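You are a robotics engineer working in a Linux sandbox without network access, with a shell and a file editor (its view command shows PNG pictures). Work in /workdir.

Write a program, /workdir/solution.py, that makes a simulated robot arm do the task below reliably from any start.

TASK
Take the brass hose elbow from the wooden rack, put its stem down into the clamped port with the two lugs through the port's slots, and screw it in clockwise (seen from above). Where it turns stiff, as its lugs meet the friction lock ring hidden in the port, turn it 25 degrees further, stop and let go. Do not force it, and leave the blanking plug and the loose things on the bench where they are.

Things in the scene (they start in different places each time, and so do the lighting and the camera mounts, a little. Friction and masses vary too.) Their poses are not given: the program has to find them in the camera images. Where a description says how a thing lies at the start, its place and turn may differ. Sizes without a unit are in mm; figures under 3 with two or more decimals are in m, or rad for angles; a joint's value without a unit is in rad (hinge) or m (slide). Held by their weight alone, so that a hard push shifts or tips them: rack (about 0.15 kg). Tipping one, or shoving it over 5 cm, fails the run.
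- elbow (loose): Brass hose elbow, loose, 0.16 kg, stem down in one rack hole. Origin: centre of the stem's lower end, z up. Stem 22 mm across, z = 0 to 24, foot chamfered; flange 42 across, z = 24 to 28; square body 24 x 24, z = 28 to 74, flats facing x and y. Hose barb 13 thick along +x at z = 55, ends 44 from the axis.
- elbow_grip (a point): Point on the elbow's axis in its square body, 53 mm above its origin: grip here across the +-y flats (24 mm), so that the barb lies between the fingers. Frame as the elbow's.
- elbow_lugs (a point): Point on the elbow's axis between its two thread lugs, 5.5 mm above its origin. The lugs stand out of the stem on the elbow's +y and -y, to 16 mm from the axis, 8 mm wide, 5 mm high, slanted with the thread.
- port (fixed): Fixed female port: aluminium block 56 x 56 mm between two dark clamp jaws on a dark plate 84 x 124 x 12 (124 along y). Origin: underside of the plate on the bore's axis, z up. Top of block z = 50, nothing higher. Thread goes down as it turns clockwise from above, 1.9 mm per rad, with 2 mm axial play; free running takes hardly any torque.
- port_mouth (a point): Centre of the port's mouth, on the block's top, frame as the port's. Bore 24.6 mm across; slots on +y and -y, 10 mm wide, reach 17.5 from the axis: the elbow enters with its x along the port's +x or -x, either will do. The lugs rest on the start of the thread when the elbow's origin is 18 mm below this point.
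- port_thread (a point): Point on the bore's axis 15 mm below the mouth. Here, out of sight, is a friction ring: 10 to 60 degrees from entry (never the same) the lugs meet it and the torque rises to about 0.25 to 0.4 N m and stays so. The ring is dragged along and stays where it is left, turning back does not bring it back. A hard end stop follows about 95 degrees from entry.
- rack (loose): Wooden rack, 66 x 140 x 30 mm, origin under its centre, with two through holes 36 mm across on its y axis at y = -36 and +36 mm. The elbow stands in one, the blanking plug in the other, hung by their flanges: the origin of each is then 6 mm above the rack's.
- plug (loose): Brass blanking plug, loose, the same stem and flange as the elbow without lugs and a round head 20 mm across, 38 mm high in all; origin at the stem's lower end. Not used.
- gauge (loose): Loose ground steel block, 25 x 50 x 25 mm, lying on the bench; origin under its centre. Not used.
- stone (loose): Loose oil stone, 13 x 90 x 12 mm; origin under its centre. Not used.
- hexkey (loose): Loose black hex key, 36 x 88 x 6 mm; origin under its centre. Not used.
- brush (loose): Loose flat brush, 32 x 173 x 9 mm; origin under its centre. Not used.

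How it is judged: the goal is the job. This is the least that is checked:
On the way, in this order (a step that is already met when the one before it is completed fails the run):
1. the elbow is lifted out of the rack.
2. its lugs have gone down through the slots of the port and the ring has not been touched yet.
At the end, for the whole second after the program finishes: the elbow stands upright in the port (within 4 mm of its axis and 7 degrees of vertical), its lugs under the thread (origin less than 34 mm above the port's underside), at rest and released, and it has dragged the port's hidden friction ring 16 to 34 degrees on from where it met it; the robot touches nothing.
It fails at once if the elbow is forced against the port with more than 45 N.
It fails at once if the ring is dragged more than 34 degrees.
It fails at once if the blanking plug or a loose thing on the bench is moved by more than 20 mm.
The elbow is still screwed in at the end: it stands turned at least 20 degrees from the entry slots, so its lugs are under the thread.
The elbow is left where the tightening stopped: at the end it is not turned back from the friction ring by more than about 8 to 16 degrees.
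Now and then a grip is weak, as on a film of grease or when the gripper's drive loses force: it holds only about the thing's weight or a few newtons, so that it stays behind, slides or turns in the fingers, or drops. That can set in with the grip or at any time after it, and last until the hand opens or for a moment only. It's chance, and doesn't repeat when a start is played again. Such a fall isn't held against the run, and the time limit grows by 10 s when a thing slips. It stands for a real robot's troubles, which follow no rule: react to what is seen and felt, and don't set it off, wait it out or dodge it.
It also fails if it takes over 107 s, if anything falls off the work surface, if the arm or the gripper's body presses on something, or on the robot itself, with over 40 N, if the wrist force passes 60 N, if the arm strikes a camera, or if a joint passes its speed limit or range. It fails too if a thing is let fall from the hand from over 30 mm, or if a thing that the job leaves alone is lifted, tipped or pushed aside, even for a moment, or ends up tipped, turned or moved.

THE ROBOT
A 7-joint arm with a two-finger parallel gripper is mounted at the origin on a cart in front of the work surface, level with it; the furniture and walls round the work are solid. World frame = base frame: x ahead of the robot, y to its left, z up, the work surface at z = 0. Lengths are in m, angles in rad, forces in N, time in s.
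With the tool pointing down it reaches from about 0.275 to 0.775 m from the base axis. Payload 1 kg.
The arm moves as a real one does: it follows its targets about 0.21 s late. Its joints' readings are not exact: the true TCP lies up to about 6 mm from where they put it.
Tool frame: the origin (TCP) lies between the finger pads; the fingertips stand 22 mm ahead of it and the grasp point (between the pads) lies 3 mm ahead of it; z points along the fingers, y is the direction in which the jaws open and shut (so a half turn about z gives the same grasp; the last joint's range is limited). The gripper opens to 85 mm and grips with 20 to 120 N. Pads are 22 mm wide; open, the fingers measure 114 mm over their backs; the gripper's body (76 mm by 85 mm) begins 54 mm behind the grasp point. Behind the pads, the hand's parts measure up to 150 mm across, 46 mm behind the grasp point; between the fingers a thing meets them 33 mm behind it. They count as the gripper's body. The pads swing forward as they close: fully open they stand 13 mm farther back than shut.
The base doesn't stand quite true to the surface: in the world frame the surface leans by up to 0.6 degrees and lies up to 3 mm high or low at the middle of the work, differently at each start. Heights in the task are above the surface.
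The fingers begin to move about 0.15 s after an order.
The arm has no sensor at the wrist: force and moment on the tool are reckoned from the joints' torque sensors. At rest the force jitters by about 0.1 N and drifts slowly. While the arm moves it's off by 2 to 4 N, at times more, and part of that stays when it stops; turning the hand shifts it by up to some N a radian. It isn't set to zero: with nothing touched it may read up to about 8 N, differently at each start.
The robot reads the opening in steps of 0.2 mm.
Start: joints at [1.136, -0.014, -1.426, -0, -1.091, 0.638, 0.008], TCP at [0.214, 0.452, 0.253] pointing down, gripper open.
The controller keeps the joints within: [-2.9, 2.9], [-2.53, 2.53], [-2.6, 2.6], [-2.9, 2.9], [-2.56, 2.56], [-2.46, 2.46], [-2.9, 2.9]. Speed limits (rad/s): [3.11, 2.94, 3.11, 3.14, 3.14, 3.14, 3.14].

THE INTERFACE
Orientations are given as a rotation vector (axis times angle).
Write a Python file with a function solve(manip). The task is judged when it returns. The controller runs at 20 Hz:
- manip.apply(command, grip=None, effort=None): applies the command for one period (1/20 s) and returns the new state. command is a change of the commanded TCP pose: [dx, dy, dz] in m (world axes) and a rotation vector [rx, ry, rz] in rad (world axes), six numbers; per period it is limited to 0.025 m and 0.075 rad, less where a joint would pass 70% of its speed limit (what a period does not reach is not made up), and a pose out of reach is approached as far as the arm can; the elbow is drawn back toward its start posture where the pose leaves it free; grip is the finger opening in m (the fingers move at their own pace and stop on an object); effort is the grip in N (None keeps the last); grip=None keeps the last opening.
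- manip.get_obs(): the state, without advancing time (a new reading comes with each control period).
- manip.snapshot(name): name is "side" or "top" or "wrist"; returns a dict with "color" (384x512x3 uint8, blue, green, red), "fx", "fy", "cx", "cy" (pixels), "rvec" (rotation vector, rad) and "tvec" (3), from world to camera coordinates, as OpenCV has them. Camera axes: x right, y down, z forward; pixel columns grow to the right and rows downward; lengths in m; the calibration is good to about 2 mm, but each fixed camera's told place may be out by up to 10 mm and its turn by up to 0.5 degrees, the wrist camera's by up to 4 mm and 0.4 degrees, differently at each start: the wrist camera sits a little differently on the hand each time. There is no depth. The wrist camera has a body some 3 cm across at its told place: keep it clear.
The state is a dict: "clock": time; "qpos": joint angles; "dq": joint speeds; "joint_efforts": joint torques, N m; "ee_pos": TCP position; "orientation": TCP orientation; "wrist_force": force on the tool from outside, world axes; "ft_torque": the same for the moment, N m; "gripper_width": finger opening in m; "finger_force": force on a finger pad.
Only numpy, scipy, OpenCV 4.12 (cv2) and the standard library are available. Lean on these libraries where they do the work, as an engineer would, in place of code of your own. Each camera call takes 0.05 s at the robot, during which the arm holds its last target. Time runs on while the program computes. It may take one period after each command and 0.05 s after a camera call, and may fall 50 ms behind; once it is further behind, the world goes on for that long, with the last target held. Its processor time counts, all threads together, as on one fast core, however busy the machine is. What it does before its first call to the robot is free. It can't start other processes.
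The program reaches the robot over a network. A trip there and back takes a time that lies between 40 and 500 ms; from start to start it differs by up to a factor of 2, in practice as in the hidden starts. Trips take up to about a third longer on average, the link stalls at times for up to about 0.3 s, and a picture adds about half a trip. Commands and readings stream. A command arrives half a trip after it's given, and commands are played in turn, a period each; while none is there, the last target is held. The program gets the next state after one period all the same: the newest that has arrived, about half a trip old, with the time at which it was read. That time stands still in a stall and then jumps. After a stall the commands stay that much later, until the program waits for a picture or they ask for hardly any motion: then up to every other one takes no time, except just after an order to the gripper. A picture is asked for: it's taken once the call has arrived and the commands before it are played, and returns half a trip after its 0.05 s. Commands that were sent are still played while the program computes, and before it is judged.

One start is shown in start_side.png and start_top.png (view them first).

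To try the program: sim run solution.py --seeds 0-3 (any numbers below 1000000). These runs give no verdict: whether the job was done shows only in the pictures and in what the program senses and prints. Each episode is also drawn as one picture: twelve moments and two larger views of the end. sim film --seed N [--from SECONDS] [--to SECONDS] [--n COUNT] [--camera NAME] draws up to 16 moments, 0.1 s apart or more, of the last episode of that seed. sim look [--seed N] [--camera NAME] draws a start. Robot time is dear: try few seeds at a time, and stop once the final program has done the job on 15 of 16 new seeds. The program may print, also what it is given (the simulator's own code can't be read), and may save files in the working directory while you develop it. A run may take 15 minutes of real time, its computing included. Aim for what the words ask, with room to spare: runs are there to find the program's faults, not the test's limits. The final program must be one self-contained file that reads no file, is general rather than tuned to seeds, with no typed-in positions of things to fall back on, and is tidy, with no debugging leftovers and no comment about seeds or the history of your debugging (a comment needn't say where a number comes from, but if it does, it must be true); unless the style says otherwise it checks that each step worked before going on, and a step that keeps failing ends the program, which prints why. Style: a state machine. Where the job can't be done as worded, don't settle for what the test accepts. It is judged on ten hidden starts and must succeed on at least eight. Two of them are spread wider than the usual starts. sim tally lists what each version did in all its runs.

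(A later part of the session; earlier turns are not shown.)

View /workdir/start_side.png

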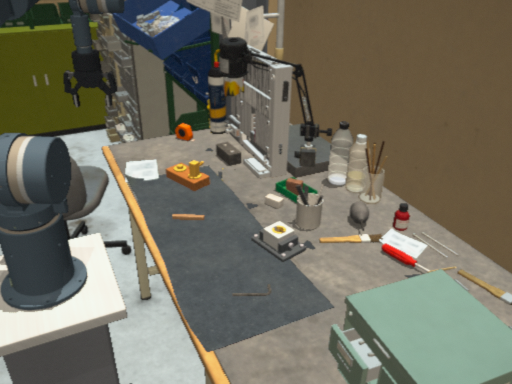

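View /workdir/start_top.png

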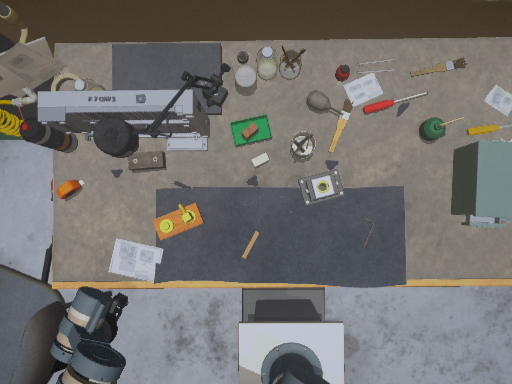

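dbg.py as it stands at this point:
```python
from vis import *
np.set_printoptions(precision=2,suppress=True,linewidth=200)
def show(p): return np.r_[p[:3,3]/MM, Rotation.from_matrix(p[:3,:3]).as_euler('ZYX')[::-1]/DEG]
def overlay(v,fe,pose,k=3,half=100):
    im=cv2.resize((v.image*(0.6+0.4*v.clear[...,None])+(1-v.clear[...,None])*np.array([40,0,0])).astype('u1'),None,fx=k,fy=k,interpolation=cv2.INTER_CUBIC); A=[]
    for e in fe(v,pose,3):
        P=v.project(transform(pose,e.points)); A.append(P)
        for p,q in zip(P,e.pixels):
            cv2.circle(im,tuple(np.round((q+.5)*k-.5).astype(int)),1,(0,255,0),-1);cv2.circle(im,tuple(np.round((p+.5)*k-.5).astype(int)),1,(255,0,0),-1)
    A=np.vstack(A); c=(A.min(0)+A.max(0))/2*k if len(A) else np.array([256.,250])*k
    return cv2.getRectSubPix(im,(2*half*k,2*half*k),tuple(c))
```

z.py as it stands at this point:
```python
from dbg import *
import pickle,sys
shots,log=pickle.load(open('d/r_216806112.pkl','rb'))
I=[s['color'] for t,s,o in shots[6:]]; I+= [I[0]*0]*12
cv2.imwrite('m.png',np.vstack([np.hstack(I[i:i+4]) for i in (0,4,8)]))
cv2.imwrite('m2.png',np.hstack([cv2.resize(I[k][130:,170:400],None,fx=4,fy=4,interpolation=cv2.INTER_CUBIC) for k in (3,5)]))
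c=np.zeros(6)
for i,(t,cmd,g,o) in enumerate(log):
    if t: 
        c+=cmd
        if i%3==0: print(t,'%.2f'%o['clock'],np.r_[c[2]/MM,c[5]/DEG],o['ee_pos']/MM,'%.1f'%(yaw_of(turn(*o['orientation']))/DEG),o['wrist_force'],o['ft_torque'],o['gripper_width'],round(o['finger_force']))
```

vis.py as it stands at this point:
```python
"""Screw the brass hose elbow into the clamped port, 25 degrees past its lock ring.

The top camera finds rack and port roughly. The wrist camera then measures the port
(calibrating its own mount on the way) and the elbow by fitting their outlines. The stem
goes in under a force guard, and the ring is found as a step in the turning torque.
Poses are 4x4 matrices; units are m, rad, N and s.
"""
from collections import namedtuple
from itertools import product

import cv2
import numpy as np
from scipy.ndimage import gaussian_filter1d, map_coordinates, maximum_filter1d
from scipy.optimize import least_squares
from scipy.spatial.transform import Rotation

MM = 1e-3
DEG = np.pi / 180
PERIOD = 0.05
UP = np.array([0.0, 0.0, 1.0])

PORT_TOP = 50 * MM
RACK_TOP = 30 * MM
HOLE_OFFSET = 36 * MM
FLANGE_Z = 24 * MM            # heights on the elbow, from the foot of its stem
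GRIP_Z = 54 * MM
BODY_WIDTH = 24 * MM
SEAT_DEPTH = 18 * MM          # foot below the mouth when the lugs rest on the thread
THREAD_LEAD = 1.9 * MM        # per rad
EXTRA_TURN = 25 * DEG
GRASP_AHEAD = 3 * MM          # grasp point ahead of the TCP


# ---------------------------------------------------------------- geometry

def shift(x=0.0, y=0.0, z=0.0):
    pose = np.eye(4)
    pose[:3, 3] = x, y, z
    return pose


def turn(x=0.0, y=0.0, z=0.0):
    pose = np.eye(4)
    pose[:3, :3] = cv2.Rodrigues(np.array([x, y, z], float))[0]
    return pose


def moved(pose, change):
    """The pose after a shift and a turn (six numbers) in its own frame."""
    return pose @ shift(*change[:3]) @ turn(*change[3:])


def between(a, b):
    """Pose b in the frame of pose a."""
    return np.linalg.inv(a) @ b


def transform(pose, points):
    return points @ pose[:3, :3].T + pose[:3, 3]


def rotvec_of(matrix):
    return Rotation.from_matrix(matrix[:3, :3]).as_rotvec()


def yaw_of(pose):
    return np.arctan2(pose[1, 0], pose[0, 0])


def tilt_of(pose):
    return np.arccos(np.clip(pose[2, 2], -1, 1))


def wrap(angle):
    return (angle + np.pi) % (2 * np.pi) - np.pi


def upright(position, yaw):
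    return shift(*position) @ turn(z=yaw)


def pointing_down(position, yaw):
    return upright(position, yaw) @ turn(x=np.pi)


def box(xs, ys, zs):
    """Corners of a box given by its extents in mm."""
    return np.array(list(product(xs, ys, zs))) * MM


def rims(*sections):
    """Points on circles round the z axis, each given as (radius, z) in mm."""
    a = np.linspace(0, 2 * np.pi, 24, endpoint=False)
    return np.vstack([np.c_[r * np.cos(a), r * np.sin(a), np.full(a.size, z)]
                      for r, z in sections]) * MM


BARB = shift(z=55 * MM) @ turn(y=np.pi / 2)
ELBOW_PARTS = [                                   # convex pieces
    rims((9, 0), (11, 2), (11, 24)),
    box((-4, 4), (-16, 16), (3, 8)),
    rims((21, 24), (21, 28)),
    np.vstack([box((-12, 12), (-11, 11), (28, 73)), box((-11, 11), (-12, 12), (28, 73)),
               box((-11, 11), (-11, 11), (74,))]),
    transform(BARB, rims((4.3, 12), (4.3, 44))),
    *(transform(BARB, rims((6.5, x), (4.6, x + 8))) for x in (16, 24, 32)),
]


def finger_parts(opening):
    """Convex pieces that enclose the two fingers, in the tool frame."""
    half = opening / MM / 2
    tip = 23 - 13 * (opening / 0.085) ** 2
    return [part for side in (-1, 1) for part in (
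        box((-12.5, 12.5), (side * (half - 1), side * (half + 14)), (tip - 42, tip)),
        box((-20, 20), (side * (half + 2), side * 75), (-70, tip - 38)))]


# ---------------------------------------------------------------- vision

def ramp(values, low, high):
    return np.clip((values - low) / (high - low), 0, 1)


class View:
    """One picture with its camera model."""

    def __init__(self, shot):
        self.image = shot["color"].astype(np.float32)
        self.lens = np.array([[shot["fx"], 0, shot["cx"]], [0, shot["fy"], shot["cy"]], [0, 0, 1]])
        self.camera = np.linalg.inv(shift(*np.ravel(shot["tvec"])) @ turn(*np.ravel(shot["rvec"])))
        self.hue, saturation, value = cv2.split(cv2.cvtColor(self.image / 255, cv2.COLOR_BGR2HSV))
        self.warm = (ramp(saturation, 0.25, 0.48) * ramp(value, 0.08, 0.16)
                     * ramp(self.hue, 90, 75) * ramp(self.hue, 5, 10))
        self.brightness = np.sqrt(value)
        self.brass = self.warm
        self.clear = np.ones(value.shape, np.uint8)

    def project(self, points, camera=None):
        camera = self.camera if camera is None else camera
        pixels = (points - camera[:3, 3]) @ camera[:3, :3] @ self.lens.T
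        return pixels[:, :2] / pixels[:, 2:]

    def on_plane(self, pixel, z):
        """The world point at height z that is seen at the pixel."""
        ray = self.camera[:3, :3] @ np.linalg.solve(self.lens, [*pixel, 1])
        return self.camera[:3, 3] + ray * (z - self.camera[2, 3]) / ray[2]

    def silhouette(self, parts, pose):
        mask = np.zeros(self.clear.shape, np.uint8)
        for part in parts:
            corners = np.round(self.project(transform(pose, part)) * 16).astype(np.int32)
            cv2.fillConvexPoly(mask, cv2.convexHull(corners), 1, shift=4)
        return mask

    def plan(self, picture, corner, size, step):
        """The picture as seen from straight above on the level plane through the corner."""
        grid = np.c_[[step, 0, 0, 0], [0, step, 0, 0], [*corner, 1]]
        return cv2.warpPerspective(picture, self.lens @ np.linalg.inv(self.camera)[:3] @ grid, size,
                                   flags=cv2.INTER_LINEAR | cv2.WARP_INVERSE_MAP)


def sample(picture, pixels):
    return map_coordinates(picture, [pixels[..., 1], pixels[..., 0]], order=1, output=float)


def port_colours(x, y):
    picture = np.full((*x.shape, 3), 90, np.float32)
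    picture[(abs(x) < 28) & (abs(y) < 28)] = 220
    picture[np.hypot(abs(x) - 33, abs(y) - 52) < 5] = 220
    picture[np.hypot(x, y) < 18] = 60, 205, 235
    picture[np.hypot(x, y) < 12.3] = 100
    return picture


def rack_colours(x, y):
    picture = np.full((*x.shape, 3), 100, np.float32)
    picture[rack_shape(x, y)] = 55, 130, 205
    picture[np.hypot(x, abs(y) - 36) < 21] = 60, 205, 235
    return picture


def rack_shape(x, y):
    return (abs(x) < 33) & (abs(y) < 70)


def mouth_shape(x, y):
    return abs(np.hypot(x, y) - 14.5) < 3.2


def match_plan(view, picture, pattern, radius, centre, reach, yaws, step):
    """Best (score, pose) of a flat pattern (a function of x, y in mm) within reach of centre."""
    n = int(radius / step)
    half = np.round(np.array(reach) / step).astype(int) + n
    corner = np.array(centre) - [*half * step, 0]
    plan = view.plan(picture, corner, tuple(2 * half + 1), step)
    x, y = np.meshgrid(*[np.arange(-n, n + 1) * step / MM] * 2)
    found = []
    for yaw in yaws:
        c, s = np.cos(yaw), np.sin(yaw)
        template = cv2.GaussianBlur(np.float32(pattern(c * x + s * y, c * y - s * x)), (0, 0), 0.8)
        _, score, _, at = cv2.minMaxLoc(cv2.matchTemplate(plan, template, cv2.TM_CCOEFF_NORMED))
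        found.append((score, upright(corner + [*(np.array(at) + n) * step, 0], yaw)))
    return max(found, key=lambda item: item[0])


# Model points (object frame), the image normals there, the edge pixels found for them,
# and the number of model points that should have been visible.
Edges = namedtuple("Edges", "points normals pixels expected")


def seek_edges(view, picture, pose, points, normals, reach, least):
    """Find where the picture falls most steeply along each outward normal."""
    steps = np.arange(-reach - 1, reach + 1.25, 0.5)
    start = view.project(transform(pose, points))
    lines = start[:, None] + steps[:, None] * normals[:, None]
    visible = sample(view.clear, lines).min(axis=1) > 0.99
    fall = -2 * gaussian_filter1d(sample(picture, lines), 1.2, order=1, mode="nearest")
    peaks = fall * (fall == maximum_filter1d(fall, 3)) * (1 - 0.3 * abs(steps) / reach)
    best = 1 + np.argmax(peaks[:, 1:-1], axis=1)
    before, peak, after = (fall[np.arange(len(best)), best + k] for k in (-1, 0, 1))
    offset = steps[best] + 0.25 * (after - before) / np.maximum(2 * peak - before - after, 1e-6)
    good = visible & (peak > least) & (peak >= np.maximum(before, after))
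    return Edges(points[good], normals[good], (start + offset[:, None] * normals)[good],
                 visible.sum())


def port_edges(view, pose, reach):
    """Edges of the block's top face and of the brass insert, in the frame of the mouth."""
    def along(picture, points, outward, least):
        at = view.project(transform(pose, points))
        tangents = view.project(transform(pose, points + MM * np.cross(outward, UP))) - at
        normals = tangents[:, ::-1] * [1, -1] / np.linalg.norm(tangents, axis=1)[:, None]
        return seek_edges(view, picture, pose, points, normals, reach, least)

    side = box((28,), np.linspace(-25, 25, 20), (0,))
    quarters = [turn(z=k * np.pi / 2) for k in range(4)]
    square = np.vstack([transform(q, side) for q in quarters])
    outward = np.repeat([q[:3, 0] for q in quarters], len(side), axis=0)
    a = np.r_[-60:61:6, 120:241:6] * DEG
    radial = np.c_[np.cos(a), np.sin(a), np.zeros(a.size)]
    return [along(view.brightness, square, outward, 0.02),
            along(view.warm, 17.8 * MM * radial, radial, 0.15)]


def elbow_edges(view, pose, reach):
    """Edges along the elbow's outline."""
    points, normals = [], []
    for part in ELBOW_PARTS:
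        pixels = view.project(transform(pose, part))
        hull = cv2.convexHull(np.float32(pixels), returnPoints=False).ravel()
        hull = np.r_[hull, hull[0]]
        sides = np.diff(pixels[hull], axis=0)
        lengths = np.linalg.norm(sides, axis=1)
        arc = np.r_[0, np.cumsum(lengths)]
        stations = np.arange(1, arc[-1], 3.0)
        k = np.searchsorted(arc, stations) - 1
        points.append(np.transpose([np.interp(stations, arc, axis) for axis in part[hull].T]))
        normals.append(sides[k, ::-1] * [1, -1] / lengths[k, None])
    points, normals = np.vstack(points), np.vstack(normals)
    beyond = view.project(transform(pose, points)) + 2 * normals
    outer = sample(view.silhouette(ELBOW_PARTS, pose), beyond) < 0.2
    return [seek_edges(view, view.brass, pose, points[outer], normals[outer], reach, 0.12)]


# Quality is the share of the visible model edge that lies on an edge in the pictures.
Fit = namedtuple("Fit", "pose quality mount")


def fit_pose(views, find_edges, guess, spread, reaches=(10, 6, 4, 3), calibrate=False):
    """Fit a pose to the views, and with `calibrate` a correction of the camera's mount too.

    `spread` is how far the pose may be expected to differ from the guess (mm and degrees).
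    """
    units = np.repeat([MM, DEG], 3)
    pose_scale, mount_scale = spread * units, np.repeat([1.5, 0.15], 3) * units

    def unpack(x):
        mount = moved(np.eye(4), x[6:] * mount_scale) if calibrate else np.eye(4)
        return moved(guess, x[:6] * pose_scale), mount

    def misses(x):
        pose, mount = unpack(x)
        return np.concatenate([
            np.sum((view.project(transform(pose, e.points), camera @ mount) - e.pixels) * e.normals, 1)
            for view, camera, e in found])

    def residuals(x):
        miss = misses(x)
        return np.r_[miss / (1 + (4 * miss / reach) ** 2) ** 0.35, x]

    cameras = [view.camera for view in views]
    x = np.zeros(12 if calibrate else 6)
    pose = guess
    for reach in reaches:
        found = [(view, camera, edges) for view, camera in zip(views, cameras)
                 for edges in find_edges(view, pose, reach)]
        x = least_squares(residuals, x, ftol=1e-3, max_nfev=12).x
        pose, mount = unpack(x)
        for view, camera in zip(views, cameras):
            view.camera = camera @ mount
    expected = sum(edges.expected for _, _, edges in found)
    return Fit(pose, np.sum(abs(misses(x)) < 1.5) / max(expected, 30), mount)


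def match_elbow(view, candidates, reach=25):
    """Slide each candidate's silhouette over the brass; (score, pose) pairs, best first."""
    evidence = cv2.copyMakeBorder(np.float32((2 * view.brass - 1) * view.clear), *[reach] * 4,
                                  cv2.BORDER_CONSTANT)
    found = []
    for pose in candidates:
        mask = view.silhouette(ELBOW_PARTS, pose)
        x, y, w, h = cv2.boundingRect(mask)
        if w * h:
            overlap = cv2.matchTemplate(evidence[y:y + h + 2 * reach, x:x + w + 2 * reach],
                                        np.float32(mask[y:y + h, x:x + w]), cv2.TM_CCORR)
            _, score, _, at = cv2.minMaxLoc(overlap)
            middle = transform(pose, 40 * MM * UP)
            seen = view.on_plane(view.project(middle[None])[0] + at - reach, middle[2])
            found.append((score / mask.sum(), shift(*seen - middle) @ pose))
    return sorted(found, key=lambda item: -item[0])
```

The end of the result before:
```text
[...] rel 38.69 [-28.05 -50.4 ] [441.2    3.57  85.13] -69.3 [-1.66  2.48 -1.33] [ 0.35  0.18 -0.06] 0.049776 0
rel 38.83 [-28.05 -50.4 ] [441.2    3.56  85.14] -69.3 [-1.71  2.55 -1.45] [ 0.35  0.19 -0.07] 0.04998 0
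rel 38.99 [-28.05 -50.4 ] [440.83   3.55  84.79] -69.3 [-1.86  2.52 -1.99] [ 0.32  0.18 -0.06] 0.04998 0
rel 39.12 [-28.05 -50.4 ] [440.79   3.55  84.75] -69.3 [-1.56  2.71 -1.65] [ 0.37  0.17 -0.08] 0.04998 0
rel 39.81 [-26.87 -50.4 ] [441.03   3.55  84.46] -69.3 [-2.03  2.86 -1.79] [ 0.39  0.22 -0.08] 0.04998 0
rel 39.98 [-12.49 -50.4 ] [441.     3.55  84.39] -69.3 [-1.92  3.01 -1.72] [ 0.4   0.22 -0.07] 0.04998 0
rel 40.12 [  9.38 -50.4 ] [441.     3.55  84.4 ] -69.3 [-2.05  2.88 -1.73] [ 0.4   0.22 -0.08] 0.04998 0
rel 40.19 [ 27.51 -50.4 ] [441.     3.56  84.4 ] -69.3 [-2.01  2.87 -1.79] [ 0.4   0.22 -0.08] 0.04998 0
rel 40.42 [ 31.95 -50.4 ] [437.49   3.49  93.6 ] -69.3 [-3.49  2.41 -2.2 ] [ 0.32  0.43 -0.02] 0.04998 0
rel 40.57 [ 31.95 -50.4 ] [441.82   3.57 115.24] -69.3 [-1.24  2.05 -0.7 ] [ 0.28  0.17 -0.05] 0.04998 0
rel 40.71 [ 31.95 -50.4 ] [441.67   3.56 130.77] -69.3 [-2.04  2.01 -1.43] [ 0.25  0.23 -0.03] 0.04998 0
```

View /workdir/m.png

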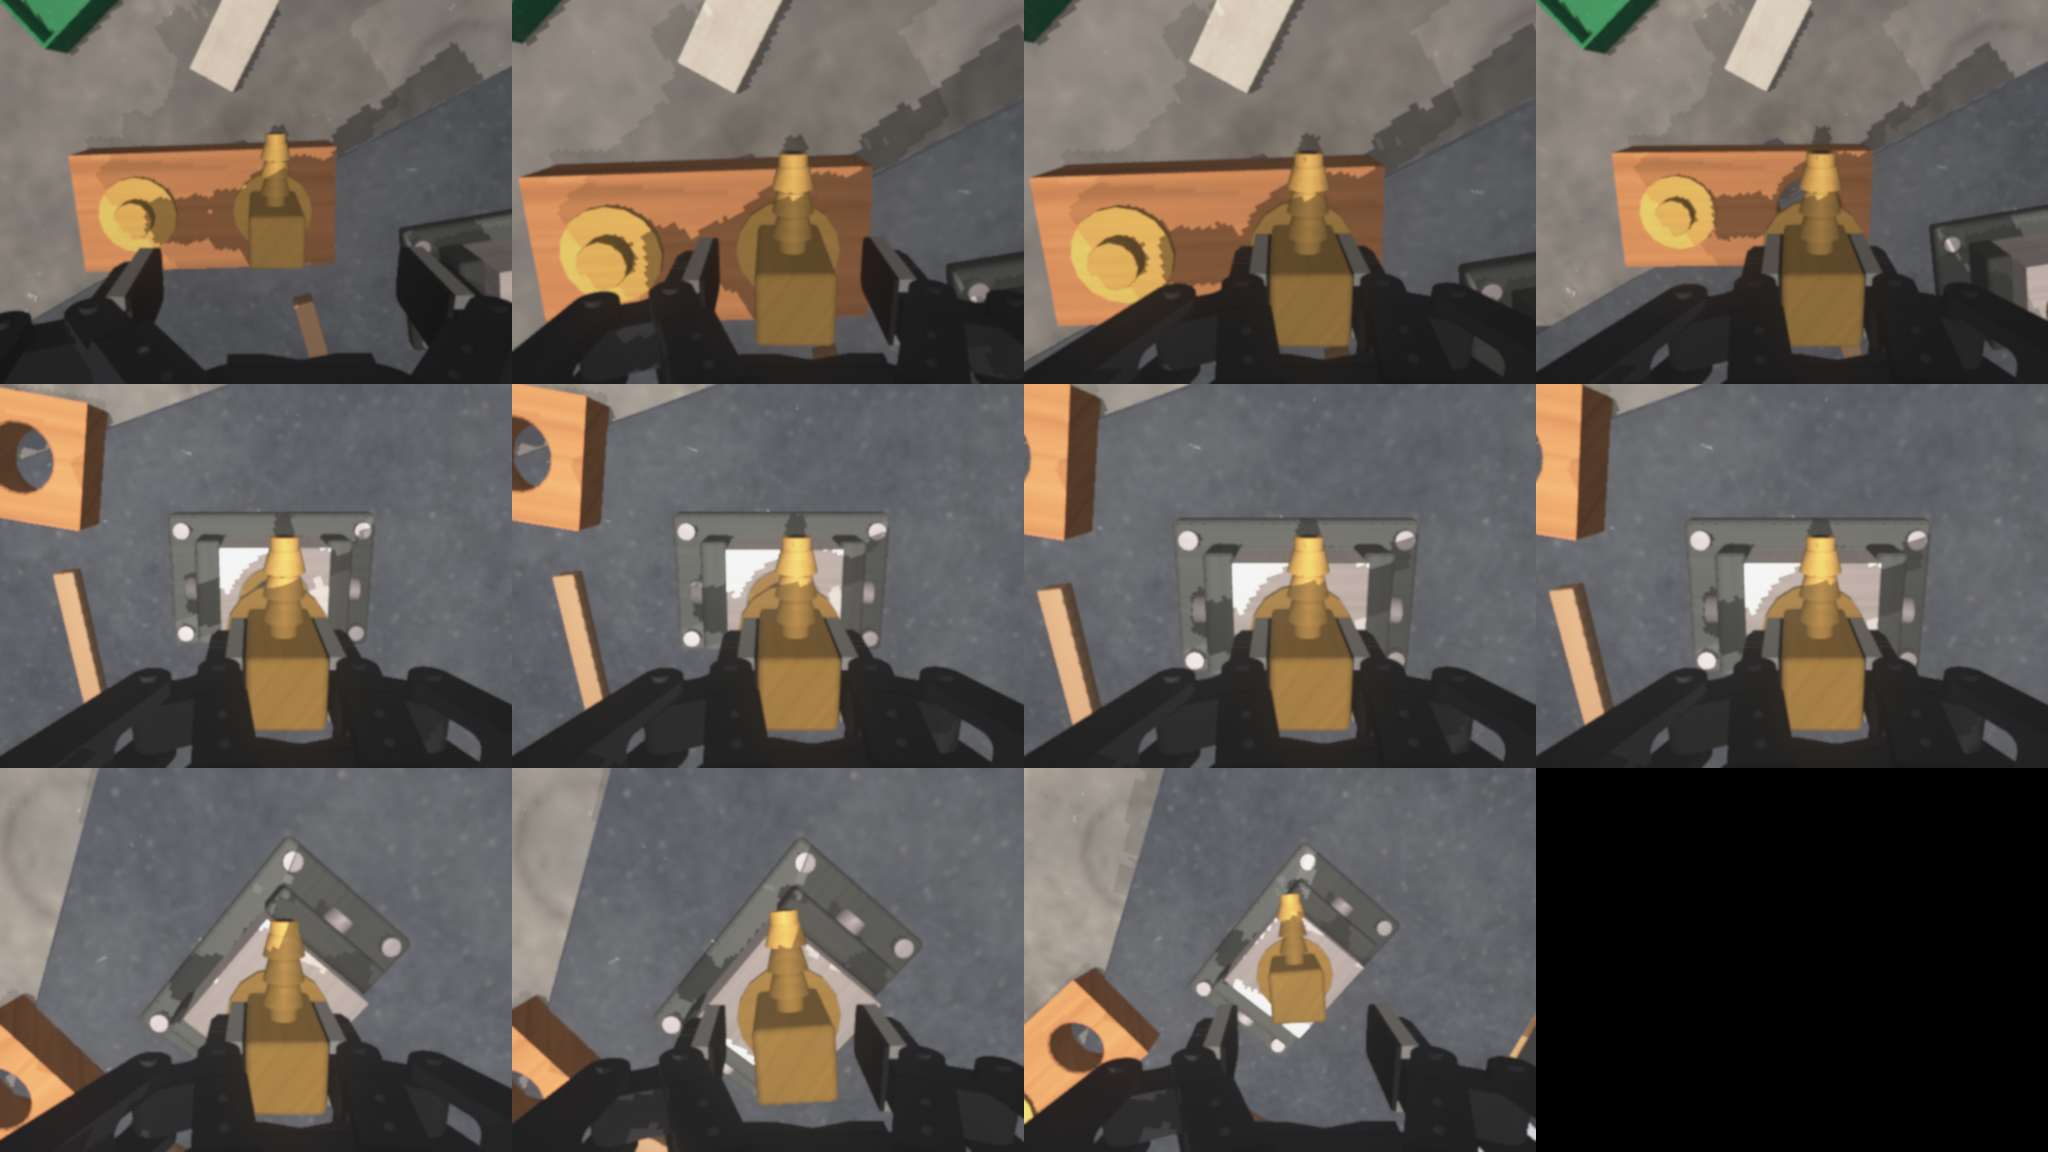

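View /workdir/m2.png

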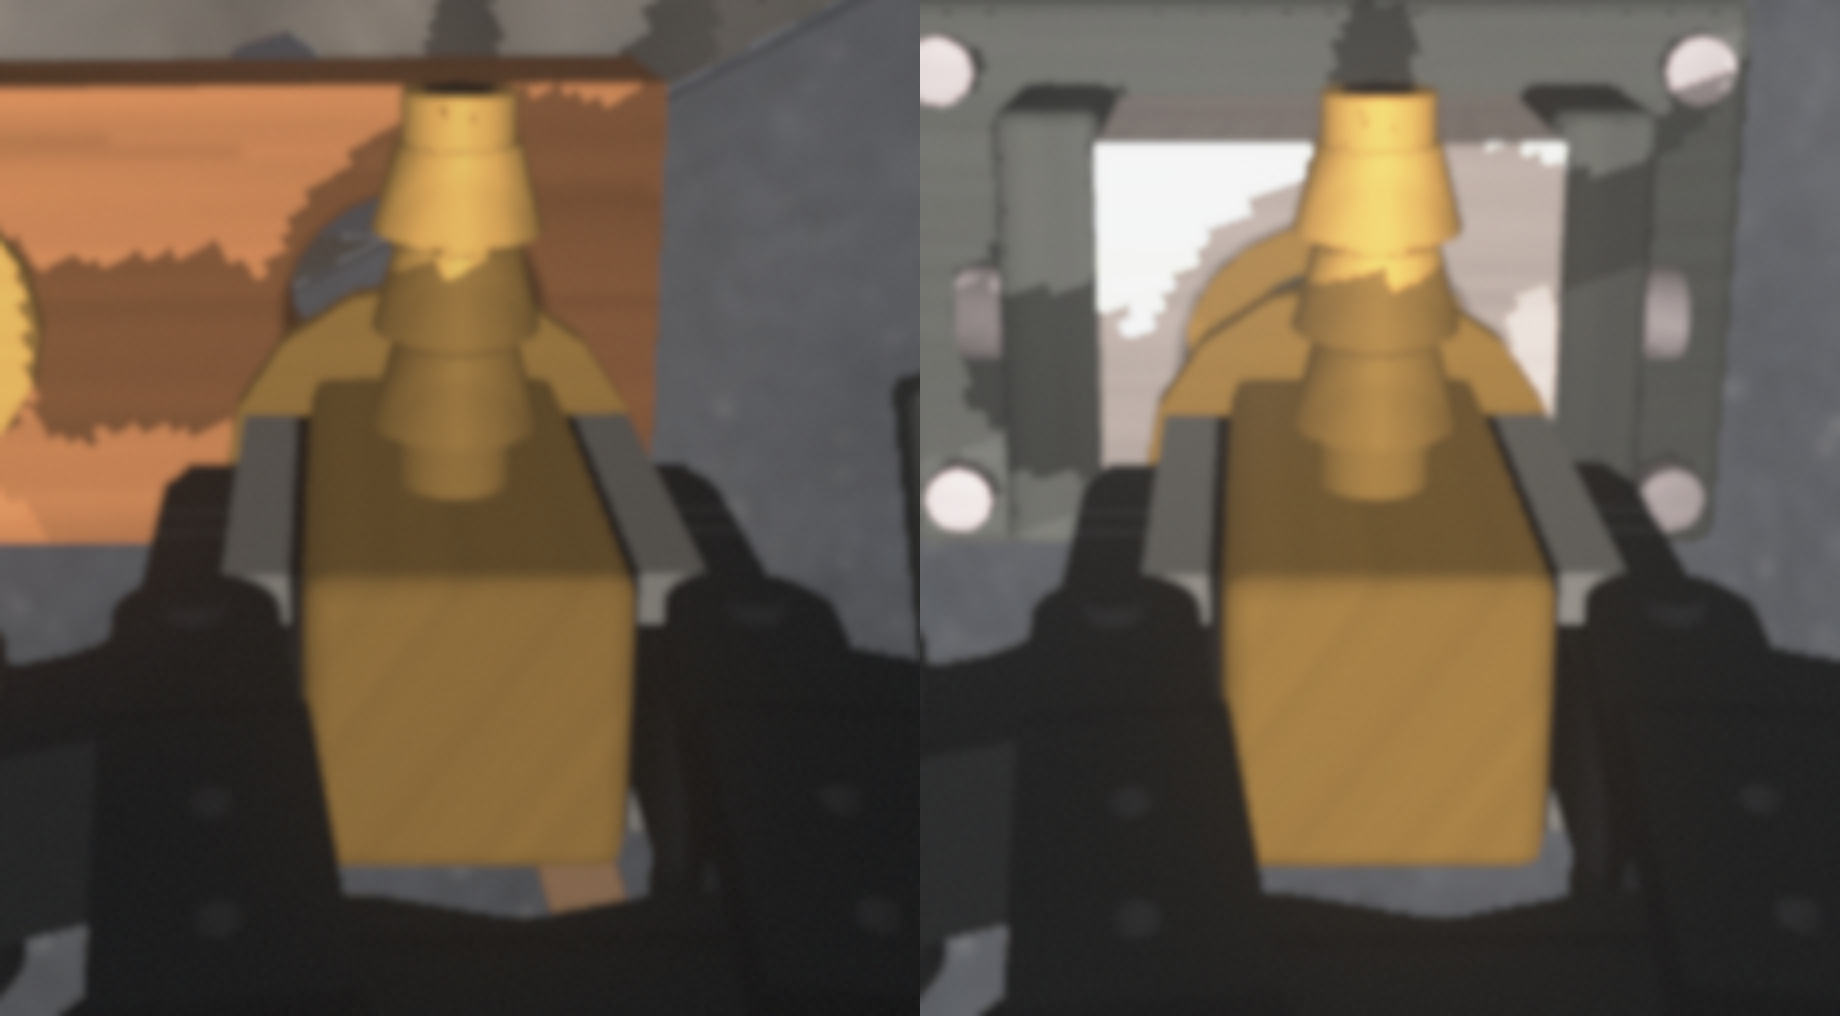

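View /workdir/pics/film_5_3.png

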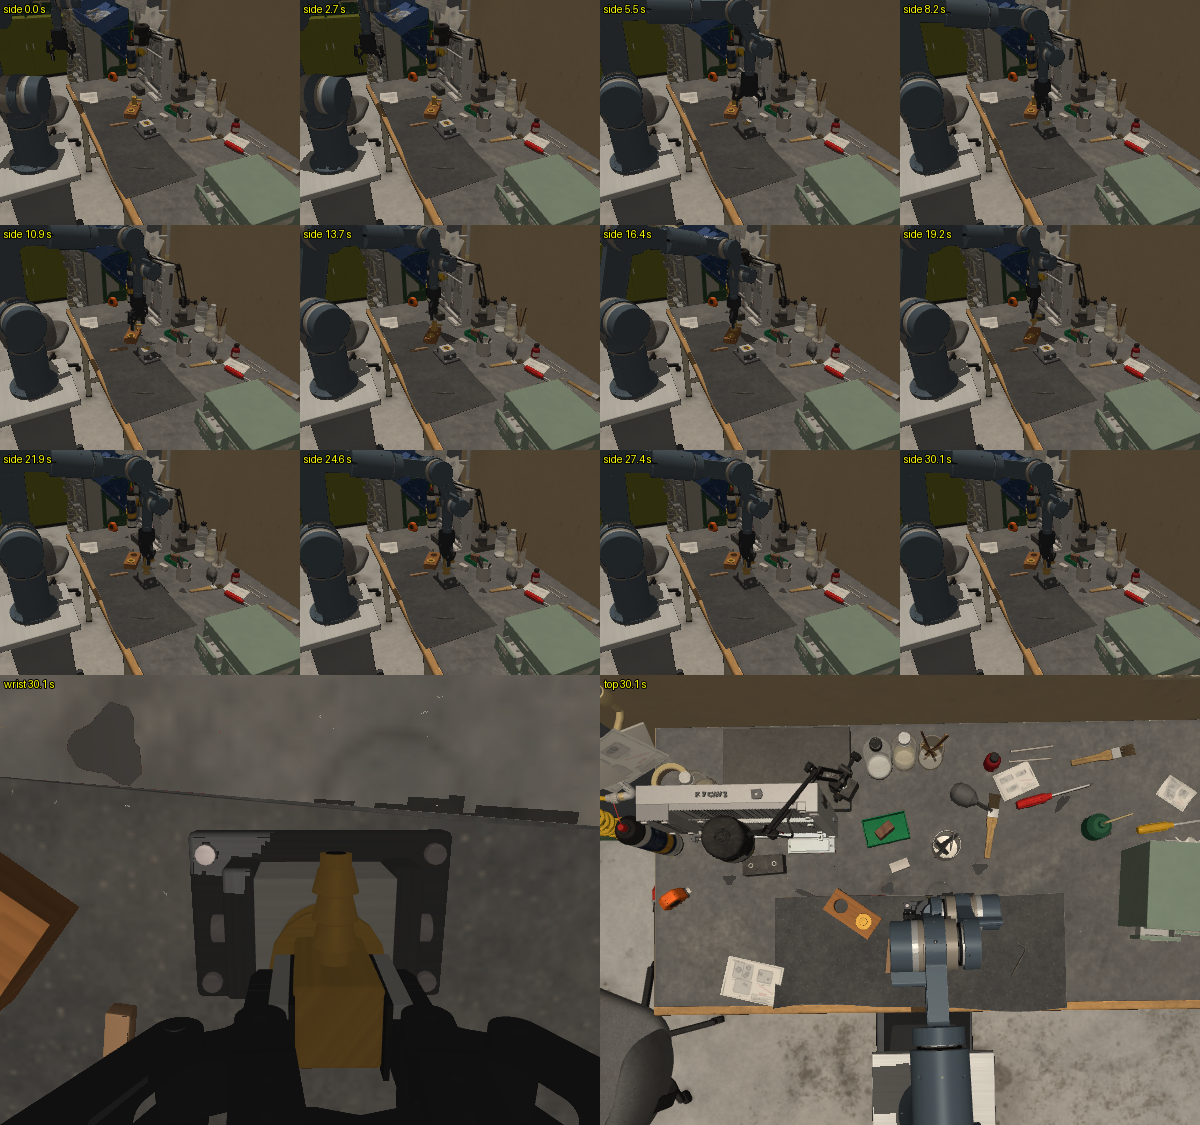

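```bash
cd /workdir; cat > cal.py <<'E'
from dbg import *
import vis,pickle,glob
EP=vis.ELBOW_PARTS
def rack_edges(v,pose,reach):
    vis.ELBOW_PARTS=[box((-33,33),(-70,70),(-30,0))]; b=v.brass; v.brass=v.warm
    r=elbow_edges(v,pose,reach); vis.ELBOW_PARTS=EP; v.brass=b; return r
D=[]
for f in sorted(glob.glob('d/p1*'))+['d/r_216806112.pkl']:
    d=pickle.load(open(f,'rb')); shots=d[0]; V=[View(s) for t,s,o in shots]
    for v,(t,s,o) in zip(V,shots): v.clear=1-v.silhouette(finger_parts(o['gripper_width']),shift(*o['ee_pos'])@turn(*o['orientation'])); v.told=v.camera
    if len(d)==3: pp,py,rp,ry=d[2]; PV,EV=V[5:],[V[2],V[1],V[3],V[4]]
    else: pp,py,rp,ry=(.441,.004),-.33,(.57,.14),-.45; PV,EV=V[2:5],V[5:8]
    g=match_plan(PV[0],PV[0].warm,mouth_shape,.027,[*pp,.05],(.04,.04),[py],MM)[1]
    r=fit_pose(PV,port_edges,g,(10,10,5,.3,.3,5),(14,8,4,3),True)
    wh=np.percentile(EV[0].hue[EV[0].warm>.9],30)
    for v in EV: v.camera=v.camera@r.mount; v.brass=v.warm*ramp(v.hue,wh+2,wh+9)
    v=EV[0];sc,rack=match_plan(v,v.warm,rack_shape,.09,[*rp,.03],(.04,.04),ry+np.arange(-8,9,2)*DEG,1.5*MM)
    c=match_elbow(v,[rack@shift(0,s*.036,-.024)@turn(z=a*DEG) for s in(-1,1) for a in range(0,360,10)])
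    e=fit_pose(EV,elbow_edges,c[0][1],(10,10,5,.1,.1,10)); k=fit_pose(EV,rack_edges,rack,(10,10,5,.3,.3,10))
    print(show(r.pose),show(e.pose),show(k.pose),k.quality)
    O=[(0,j,v,x) for v in PV for j,x in enumerate(port_edges(v,r.pose,3))]+[(1,2,v,elbow_edges(v,e.pose,3)[0]) for v in EV]+[(2,3,v,rack_edges(v,k.pose,3)[0]) for v in EV]
    D.append(([r.pose,e.pose,k.pose],O))
U=np.repeat([MM,DEG],3)
def res(x,free,out=None):
    R=[x[:2]*(1e-3 if free else 1e3),x[2:6]*.1]
    for i,(P,O) in enumerate(D):
        y=x[6+24*i:][:24].reshape(4,6); R+=[y[3]/np.repeat([1.5,.15],3)*.3,(y[:3]/[20,20,20,.3,.3,10]).ravel()*.3]
        for o,b,v,e in O:
            cam=moved(v.told,y[3]*U); p=transform(between(cam,moved(P[o],y[o]*U)),e.points); q=p[:,:2]/p[:,2:]
            q=q*(1+x[0]/100)*(1+x[1]/100*(q**2).sum(1))[:,None]*v.lens[0,0]+v.lens[:2,2]
            m=((e.pixels-q)*e.normals).sum(1); R.append(m-x[2+b])
            if out is not None and o==1: out.append(np.c_[e.points/MM,m*p[:,2]/v.lens[0,0]/MM])
    return np.concatenate(R)
for free in (0,1):
    s=least_squares(res,np.zeros(6+24*len(D)),args=(free,),loss='soft_l1',f_scale=.3); print('cost',s.cost,s.x[:6])
    for i,(P,O) in enumerate(D):
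        y=s.x[6+24*i:][:24].reshape(4,6); print(*[show(moved(P[o],y[o]*U)) for o in range(3)],y[3])
    out=[];res(s.x,free,out);A=np.vstack(out);r=np.hypot(A[:,0],A[:,1])
    for n,m in dict(fl_lo=(r>19)&(A[:,2]<25),fl_hi=(r>19)&(abs(A[:,2]-28)<1),top=A[:,2]>72,side=(r<18)&(A[:,2]<72)&(A[:,0]<12.1),cone=(A[:,2]>45)&(A[:,0]>16)&(A[:,0]<40),core=(A[:,0]>40.5)&(A[:,0]<43.5),tip=A[:,0]>43.9).items(): print(n,m.sum(),np.percentile(A[m,3],[25,50,75]))
E
python3 cal.py
```

```text
[ 531.4  -132.15   50.51    0.19    0.12   20.84] [484.43 336.69   4.69  -0.03   0.24   6.71] [486.68 300.94  30.08  -0.48   0.58   3.87] 0.9642470205850487
[ 488.09 -204.03   47.06    0.28    0.24  -18.73] [549.49 143.39   2.96  -0.18   0.15 -71.39] [576.   167.9   28.31   0.12   1.01 -47.11] 0.956953642384106
[441.05   3.85  50.96  -0.07   0.08 -18.83] [555.38 107.61   2.31  -0.17   0.2  -29.15] [571.69 139.66  27.43   0.17   1.02 -27.14] 0.9007518796992481
cost 313.5581906605022 [-0.    0.    0.25  0.29 -0.13  0.12]
[ 531.62 -132.11   50.06    0.61    0.25   21.84] [483.09 336.9    5.67   0.17   1.41   7.7 ] [486.99 301.3   30.04  -0.89   0.72   4.92] [ 1.11 -0.41 -0.48  0.08  0.57 -0.92]
[ 488.06 -204.13   45.03    0.68    0.56  -18.35] [549.37 143.06   3.05  -1.21   0.52 -71.28] [576.39 167.73  27.01   0.     1.21 -46.67] [-0.87 -1.53  0.22  0.24  0.07 -0.39]
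[441.04   3.92  39.92  -0.12   0.15 -18.93] [554.88 107.75  -6.96  -0.41   1.14 -29.14] [572.02 139.54  17.2    0.44   1.63 -27.25] [ 0.36 -0.59 10.26  0.13  0.    0.12]
fl_lo 250 [-0.31 -0.17 -0.02]
fl_hi 296 [-0.31 -0.15 -0.01]
top 366 [-0.2  -0.08  0.02]
side 42 [-0.51 -0.38 -0.09]
cone 337 [0.04 0.3  0.41]
core 46 [0.01 0.19 0.33]
tip 72 [-0.28 -0.16 -0.02]
cost 312.7536933987166 [-0.06  0.82  0.32  0.34 -0.11  0.18]
[ 531.63 -132.12   49.8     0.62    0.25   21.82] [483.14 336.92   5.43   0.16   1.38   7.66] [487.   301.32  29.74  -0.9    0.73   4.9 ] [ 1.12 -0.42 -0.42  0.1   0.56 -0.91]
[ 488.05 -204.13   44.79    0.68    0.56  -18.36] [549.34 143.02   2.76  -1.21   0.51 -71.25] [576.42 167.73  26.77   0.01   1.21 -46.68] [-0.87 -1.57  0.25  0.24  0.07 -0.38]
[441.05   3.92  38.87  -0.09   0.16 -18.95] [554.89 107.75  -7.89  -0.42   1.15 -29.16] [572.03 139.55  16.09   0.35   1.68 -27.25] [ 0.34 -0.85 11.1   0.14  0.01  0.14]
fl_lo 250 [-0.3  -0.16 -0.  ]
fl_hi 296 [-0.3  -0.14 -0.01]
top 366 [-0.19 -0.06  0.03]
side 42 [-0.49 -0.38 -0.09]
cone 337 [0.04 0.3  0.42]
core 46 [0.02 0.2  0.32]
tip 72 [-0.29 -0.17 -0.  ]
```

```bash
cd /workdir; sed -i 's/rims((21, 24), (21, 28))/rims((20.8, 24), (20.8, 28))/; s/rims((4.3, 12), (4.3, 44))/rims((4.5, 12), (4.5, 43.9))/; s/rims((6.5, x), (4.6, x + 8))/rims((7, x), (4.7, x + 8))/; s/box((28,), np/box((28.1,), np/; s/17.8 \* MM \* radial/17.95 * MM * radial/' vis.py; python3 cal.py | head -14
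cat > t.py <<'E'
exec(open('cal.py').read().split('U=np')[0])
M=between(shift(*shots[0][2]['ee_pos'])@turn(*shots[0][2]['orientation']),V[0].told)
g=between(V[7].told@np.linalg.inv(M),upright(e.pose[:3,3],yaw_of(e.pose)));print(show(g));I=[]
for v in V[7:]:
    v.camera=v.told@r.mount; v.brass=v.warm*ramp(v.hue,wh+2,wh+9); p=v.told@np.linalg.inv(M)@g
    for sp in ((3,1,3,.1,.1,1),(3,3,3,3,3,3)):
        f=fit_pose([v],elbow_edges,p,sp);print(show(between(p,f.pose)),round(f.quality,2),end='  ')
    print();I.append(overlay(v,elbow_edges,f.pose,4,110)[:,180:-180])
cv2.imwrite('m.png',np.hstack([I[0],I[2],I[7]]))
E
python3 t.py
```

View /workdir/m.png

```text
[ 531.43 -132.2    49.82    0.19    0.11   20.84] [484.49 336.72   4.51  -0.04   0.26   6.71] [486.82 300.99  30.12  -0.56   0.52   3.87] 0.9642470205850487
[ 488.05 -204.03   46.33    0.27    0.23  -18.73] [549.71 143.31   3.23  -0.2    0.15 -71.43] [576.14 167.86  28.29  -0.     0.95 -47.08] 0.9558498896247241
[441.05   3.86  50.24  -0.05   0.06 -18.83] [555.73 107.55   2.54  -0.14   0.17 -28.94] [571.87 139.63  27.5    0.17   1.   -27.14] 0.9007518796992481
cost 284.5344529150281 [ 0.    0.   -0.02 -0.05 -0.14  0.09]
[ 531.59 -132.11   50.26    0.61    0.23   21.75] [483.21 336.76   6.11   0.08   1.36   7.69] [486.95 301.28  30.1   -0.85   0.72   4.83] [ 1.25 -0.32 -0.45  0.1   0.53 -0.83]
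[ 488.07 -204.13   45.28    0.69    0.59  -18.36] [549.64 143.17   3.5   -1.09   0.51 -71.4 ] [576.36 167.74  27.12   0.03   1.17 -46.68] [-0.84 -1.42  0.22  0.25  0.06 -0.38]
[441.05   3.94  39.82  -0.2    0.09 -18.92] [555.07 107.73  -7.01  -0.38   1.05 -29.05] [572.02 139.54  16.92   0.4    1.7  -27.24] [ 0.32 -0.46 10.6   0.18  0.02  0.12]
fl_lo 243 [-0.22 -0.07  0.07]
fl_hi 281 [-0.15 -0.01  0.16]
top 374 [-0.24 -0.11 -0.  ]
side 43 [-0.58 -0.36 -0.06]
cone 349 [-0.27 -0.01  0.13]
core 45 [-0.18 -0.01  0.09]
[ 531.43 -132.2    49.82    0.19    0.11   20.84] [484.49 336.72   4.51  -0.04   0.26   6.71] [486.82 300.99  30.12  -0.56   0.52   3.87] 0.9642470205850487
[ 488.05 -204.03   46.33    0.27    0.23  -18.73] [549.71 143.31   3.23  -0.2    0.15 -71.43] [576.14 167.86  28.29  -0.     0.95 -47.08] 0.9558498896247241
[441.05   3.86  50.24  -0.05   0.06 -18.83] [555.73 107.55   2.54  -0.14   0.17 -28.94] [571.87 139.63  27.5    0.17   1.   -27.14] 0.9007518796992481
[   0.09   -0.43   56.83 -180.      0.03   -0.18]
[ 0.02  0.06 -0.14 -0.08  0.06  0.03] 0.92  [-0.72 -0.28  0.7  -0.47  1.28 -0.05] 0.93  
[ 0.24 -0.92  0.56 -0.01  0.05 -0.01] 0.88  [-0.32 -1.25  1.49 -0.74  1.13 -0.41] 0.89  
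[ 0.33 -0.85  0.68 -0.    0.05 -0.12] 0.81  [-0.46 -1.19  1.93 -0.61  1.54 -0.33] 0.86  
[-0.02 -0.62  0.19  0.01  0.05 -0.23] 0.75  [-1.01 -0.79  1.02 -0.06  1.47 -0.12] 0.8  
[ 0.11 -0.47  0.33  0.01  0.03 -0.45] 0.76  [-1.08 -0.87  0.96 -0.09  1.5  -0.08] 0.81  
[-0.09 -0.67  0.09  0.    0.06 -0.21] 0.73  [-1.45 -1.05  1.42 -0.37  2.12 -0.21] 0.92  
[-0.08 -0.67  0.11  0.    0.06 -0.21] 0.74  [-1.45 -1.04  1.42 -0.36  2.12 -0.2 ] 0.92  
[-0.34 -0.8  -0.24 -0.    0.06 -0.02] 0.82  [-1.31 -1.    0.89 -0.31  1.65 -0.14] 0.93  
[-0.07 -0.44 -0.41 -0.17 -0.01  2.37] 0.61  [-2.25 -1.    0.2  -0.62  5.44  4.01] 0.92  
[ 2.19  2.19 -0.75 -0.02  0.    1.32] 0.07  [ 2.66  0.99 -0.99 -1.28 -0.41  1.43] 0.07  
Traceback (most recent call last):
  File "/workdir/cal.py", line 39, in <module>
    for n,m in dict(fl_lo=(r>19)&(A[:,2]<25),fl_hi=(r>19)&(abs(A[:,2]-28)<1),top=A[:,2]>72,side=(r<18)&(A[:,2]<72)&(A[:,0]<12.1),cone=(A[:,2]>45)&(A[:,0]>16)&(A[:,0]<40),core=(A[:,0]>40.5)&(A[:,0]<43.5),tip=A[:,0]>43.9).items(): print(n,m.sum(),np.percentile(A[m,3],[25,50,75]))
                                                                                                                                                                                                                                                     ~~~~~~~~~~~~~^^^^^^^^^^^^^^^^^^^
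IndexError: index -1 is out of bounds for axis 0 with size 0
```

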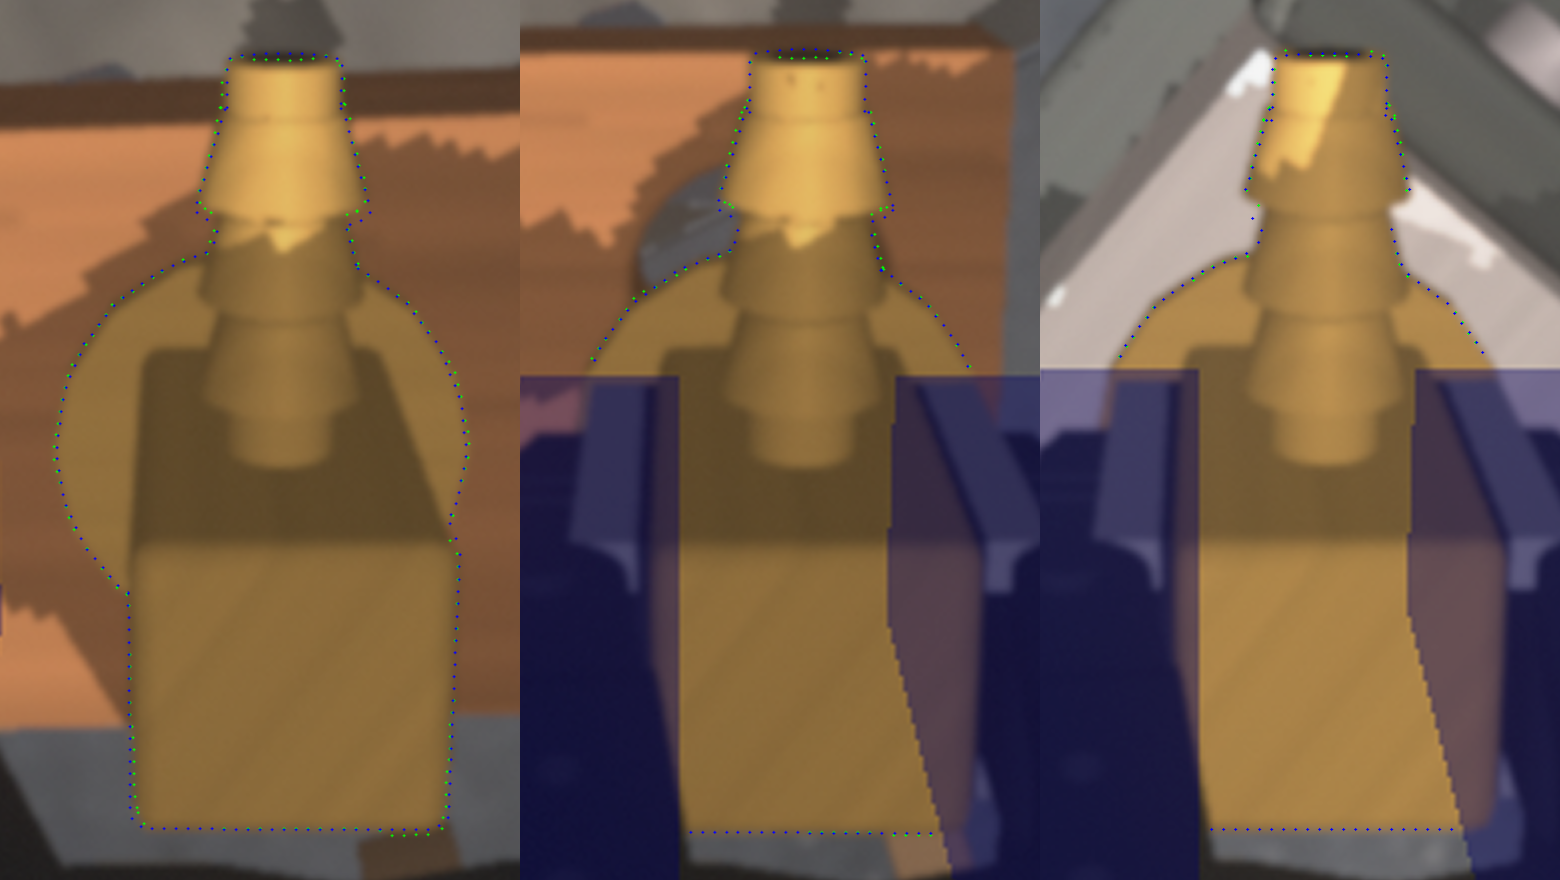

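```bash
cd /workdir; python3 - <<'E'
s=open('vis.py').read()
s=s.replace('''    return [seek_edges(view, view.brass''','''    outer &= points[:, 0] < 43.5 * MM           # the barb's dark bore blurs its end
    return [seek_edges(view, view.brass''').replace("(4.5, 43.9)","(4.5, 44)")
open('vis.py','w').write(s)
E
cat > t.py <<'E'
exec(open('cal.py').read().split('U=np')[0].replace("    wh=","    for v in PV: v.camera=v.told\n    r2=fit_pose(PV,port_edges,g,(10,10,5,3,3,5),(14,8,4,3),True);print('free',show(r2.pose),show(r2.mount))\n    for v in PV: v.camera=v.told@r.mount; print(show(between(r.pose,fit_pose([v],port_edges,r.pose,(3,3,3,.01,.01,1),(4,3)).pose)))\n    wh="))
M=between(shift(*shots[0][2]['ee_pos'])@turn(*shots[0][2]['orientation']),V[0].told)
g=between(V[7].told@np.linalg.inv(M),upright(e.pose[:3,3],yaw_of(e.pose)));print(show(g));I=[]
for v in V[7:]:
    v.camera=v.told@r.mount; v.brass=v.warm*ramp(v.hue,wh+2,wh+9); p=v.told@np.linalg.inv(M)@g
    if v is V[-1]: p=f.pose
    for sp in ((3,1,3,.1,.1,1),(3,3,3,3,3,3)):
        f=fit_pose([v],elbow_edges,p,sp);print(show(between(p,f.pose)),round(f.quality,2),end='  ')
    if V.index(v)>9:
        v.clear&=1-v.silhouette(ELBOW_PARTS,f.pose)
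        for sz in (3,.01):
            q=fit_pose([v],port_edges,r.pose,(3,3,sz,.01,.01,1),(6,4,3));print('\n   port',show(between(r.pose,q.pose)),round(q.quality,2),'elbow in port',show(between(q.pose,f.pose)),end='')
    print()
E
python3 t.py
```

```text
free [ 531.46 -132.22   49.79    0.58    0.38   20.81] [ 1.85 -0.65 -0.23  0.08  0.33  0.08]
[ 0.05  0.17  0.18 -0.   -0.    0.11]
[ 0.02 -0.26 -0.3   0.    0.   -0.01]
[ 0.02  0.04 -0.14 -0.    0.    0.04]
[-0.07 -0.06  0.15  0.    0.   -0.09]
[ 531.43 -132.2    49.82    0.19    0.11   20.84] [484.36 336.73   4.21  -0.05   0.24   6.7 ] [486.82 300.99  30.12  -0.56   0.52   3.87] 0.9642470205850487
free [ 488.05 -204.07   46.28    0.75    0.57  -18.77] [-0.83 -1.55 -0.74  0.16  0.06  0.02]
[ 0.04  0.07  0.35 -0.    0.    0.03]
[ 0.01 -0.13 -0.36  0.    0.    0.01]
[-0.06 -0.04 -0.24 -0.    0.    0.04]
[ 0.07 -0.15  0.51  0.    0.   -0.06]
[ 488.05 -204.03   46.33    0.27    0.23  -18.73] [549.69 143.31   3.14  -0.2    0.14 -71.44] [576.14 167.86  28.29  -0.     0.95 -47.08] 0.9558498896247241
free [441.06   3.86  50.21  -0.19   0.26 -18.82] [ 0.06  1.49  0.46 -0.03  0.1   0.04]
[-0.06  0.11  0.46 -0.    0.    0.08]
[-0.01 -0.06 -0.21  0.    0.    0.02]
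[ 0.01  0.02  0.08  0.    0.   -0.09]
[441.05   3.86  50.24  -0.05   0.06 -18.83] [555.72 107.55   2.51  -0.14   0.17 -28.99] [571.87 139.63  27.5    0.17   1.   -27.14] 0.9007518796992481
[   0.08   -0.43   56.85 -180.      0.03   -0.13]
[ 0.05  0.07 -0.08 -0.08  0.06 -0.01] 0.91  [-0.68 -0.29  1.26 -0.51  1.61 -0.02] 0.95  
[ 0.16 -0.93  0.44 -0.    0.04 -0.04] 0.87  [-0.49 -1.15  2.81 -0.72  2.13 -0.39] 0.99  
[ 0.26 -0.86  0.58 -0.    0.04 -0.1 ] 0.79  [-0.59 -1.06  3.07 -0.48  2.38 -0.22] 0.99  
[-0.27 -0.71 -0.16  0.    0.03 -0.09] 0.77  [-0.96 -0.75  1.34 -0.04  1.62 -0.09] 0.79  
   port [ 0.05  0.01  0.16  0.    0.   -0.  ] 1.0 elbow in port [ 0.15  1.16 18.49  0.01  1.63 -0.1 ]
   port [ 0.02 -0.    0.   -0.    0.   -0.01] 1.0 elbow in port [ 0.18  1.17 18.65  0.01  1.63 -0.09]
[-0.1  -0.59  0.05  0.01  0.03 -0.26] 0.76  [-1.1  -0.9   1.25 -0.15  1.69 -0.04] 0.8  
   port [ 0.09 -0.06 -0.11  0.    0.    0.02] 1.0 elbow in port [-1.24 -0.76  7.73 -0.15  1.7   0.03]
   port [ 0.11 -0.05 -0.    0.    0.    0.02] 1.0 elbow in port [-1.26 -0.77  7.62 -0.15  1.7   0.03]
[-0.85 -1.01 -0.96 -0.    0.03  0.1 ] 0.79  [-1.5  -1.04  1.79 -0.39  2.39 -0.17] 0.93  
   port [ 0.26 -0.06 -0.38 -0.    0.   -0.24] 1.0 elbow in port [ -1.51  -0.73 -19.04  -0.43   2.4    0.2 ]
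   port [ 0.35 -0.03 -0.    0.    0.   -0.24] 1.0 elbow in port [ -1.6   -0.76 -19.42  -0.43   2.4    0.2 ]
[-0.89 -1.02 -1.02 -0.    0.03  0.09] 0.76  [-1.51 -1.04  1.83 -0.39  2.42 -0.17] 0.93  
   port [ 0.27 -0.06 -0.39 -0.    0.   -0.23] 1.0 elbow in port [ -1.52  -0.73 -18.99  -0.43   2.43   0.19]
   port [ 0.36 -0.03 -0.    0.    0.   -0.24] 1.0 elbow in port [ -1.61  -0.76 -19.38  -0.43   2.43   0.2 ]
[-0.84 -0.95 -0.96 -0.    0.03  0.09] 0.78  [-1.34 -1.01  1.41 -0.39  2.   -0.17] 0.91  
   port [ 0.14  0.08 -0.16  0.    0.   -0.13] 1.0 elbow in port [ -1.77   0.6  -20.38  -0.45   2.04 -50.27]
   port [ 0.17  0.07 -0.    0.   -0.   -0.11] 1.0 elbow in port [ -1.8    0.61 -20.55  -0.45   2.04 -50.29]
[-0.02 -0.44 -0.33 -0.17 -0.    2.36] 0.64  [-2.35 -1.01 -0.07 -0.61  5.34  4.06] 0.94  
   port [ 0.13  0.11 -0.09 -0.    0.   -0.07] 1.0 elbow in port [ -1.92   1.   -22.29  -0.62   5.35 -46.2 ]
   port [ 0.14  0.09 -0.   -0.   -0.   -0.07] 1.0 elbow in port [ -1.94   1.02 -22.38  -0.62   5.35 -46.19]
[-0.53 -0.14 -2.57  0.    0.02  0.13] 0.91  [-0.68 -0.14 -2.11 -0.02  0.32  0.12] 0.91  
   port [0.06 0.   1.3  0.   0.   0.05] 1.0 elbow in port [ -2.57   1.63 -25.71  -0.62   5.67 -46.2 ]
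   port [-0.23  0.22  0.    0.    0.    0.04] 1.0 elbow in port [ -2.29   1.42 -24.41  -0.62   5.67 -46.18]
```

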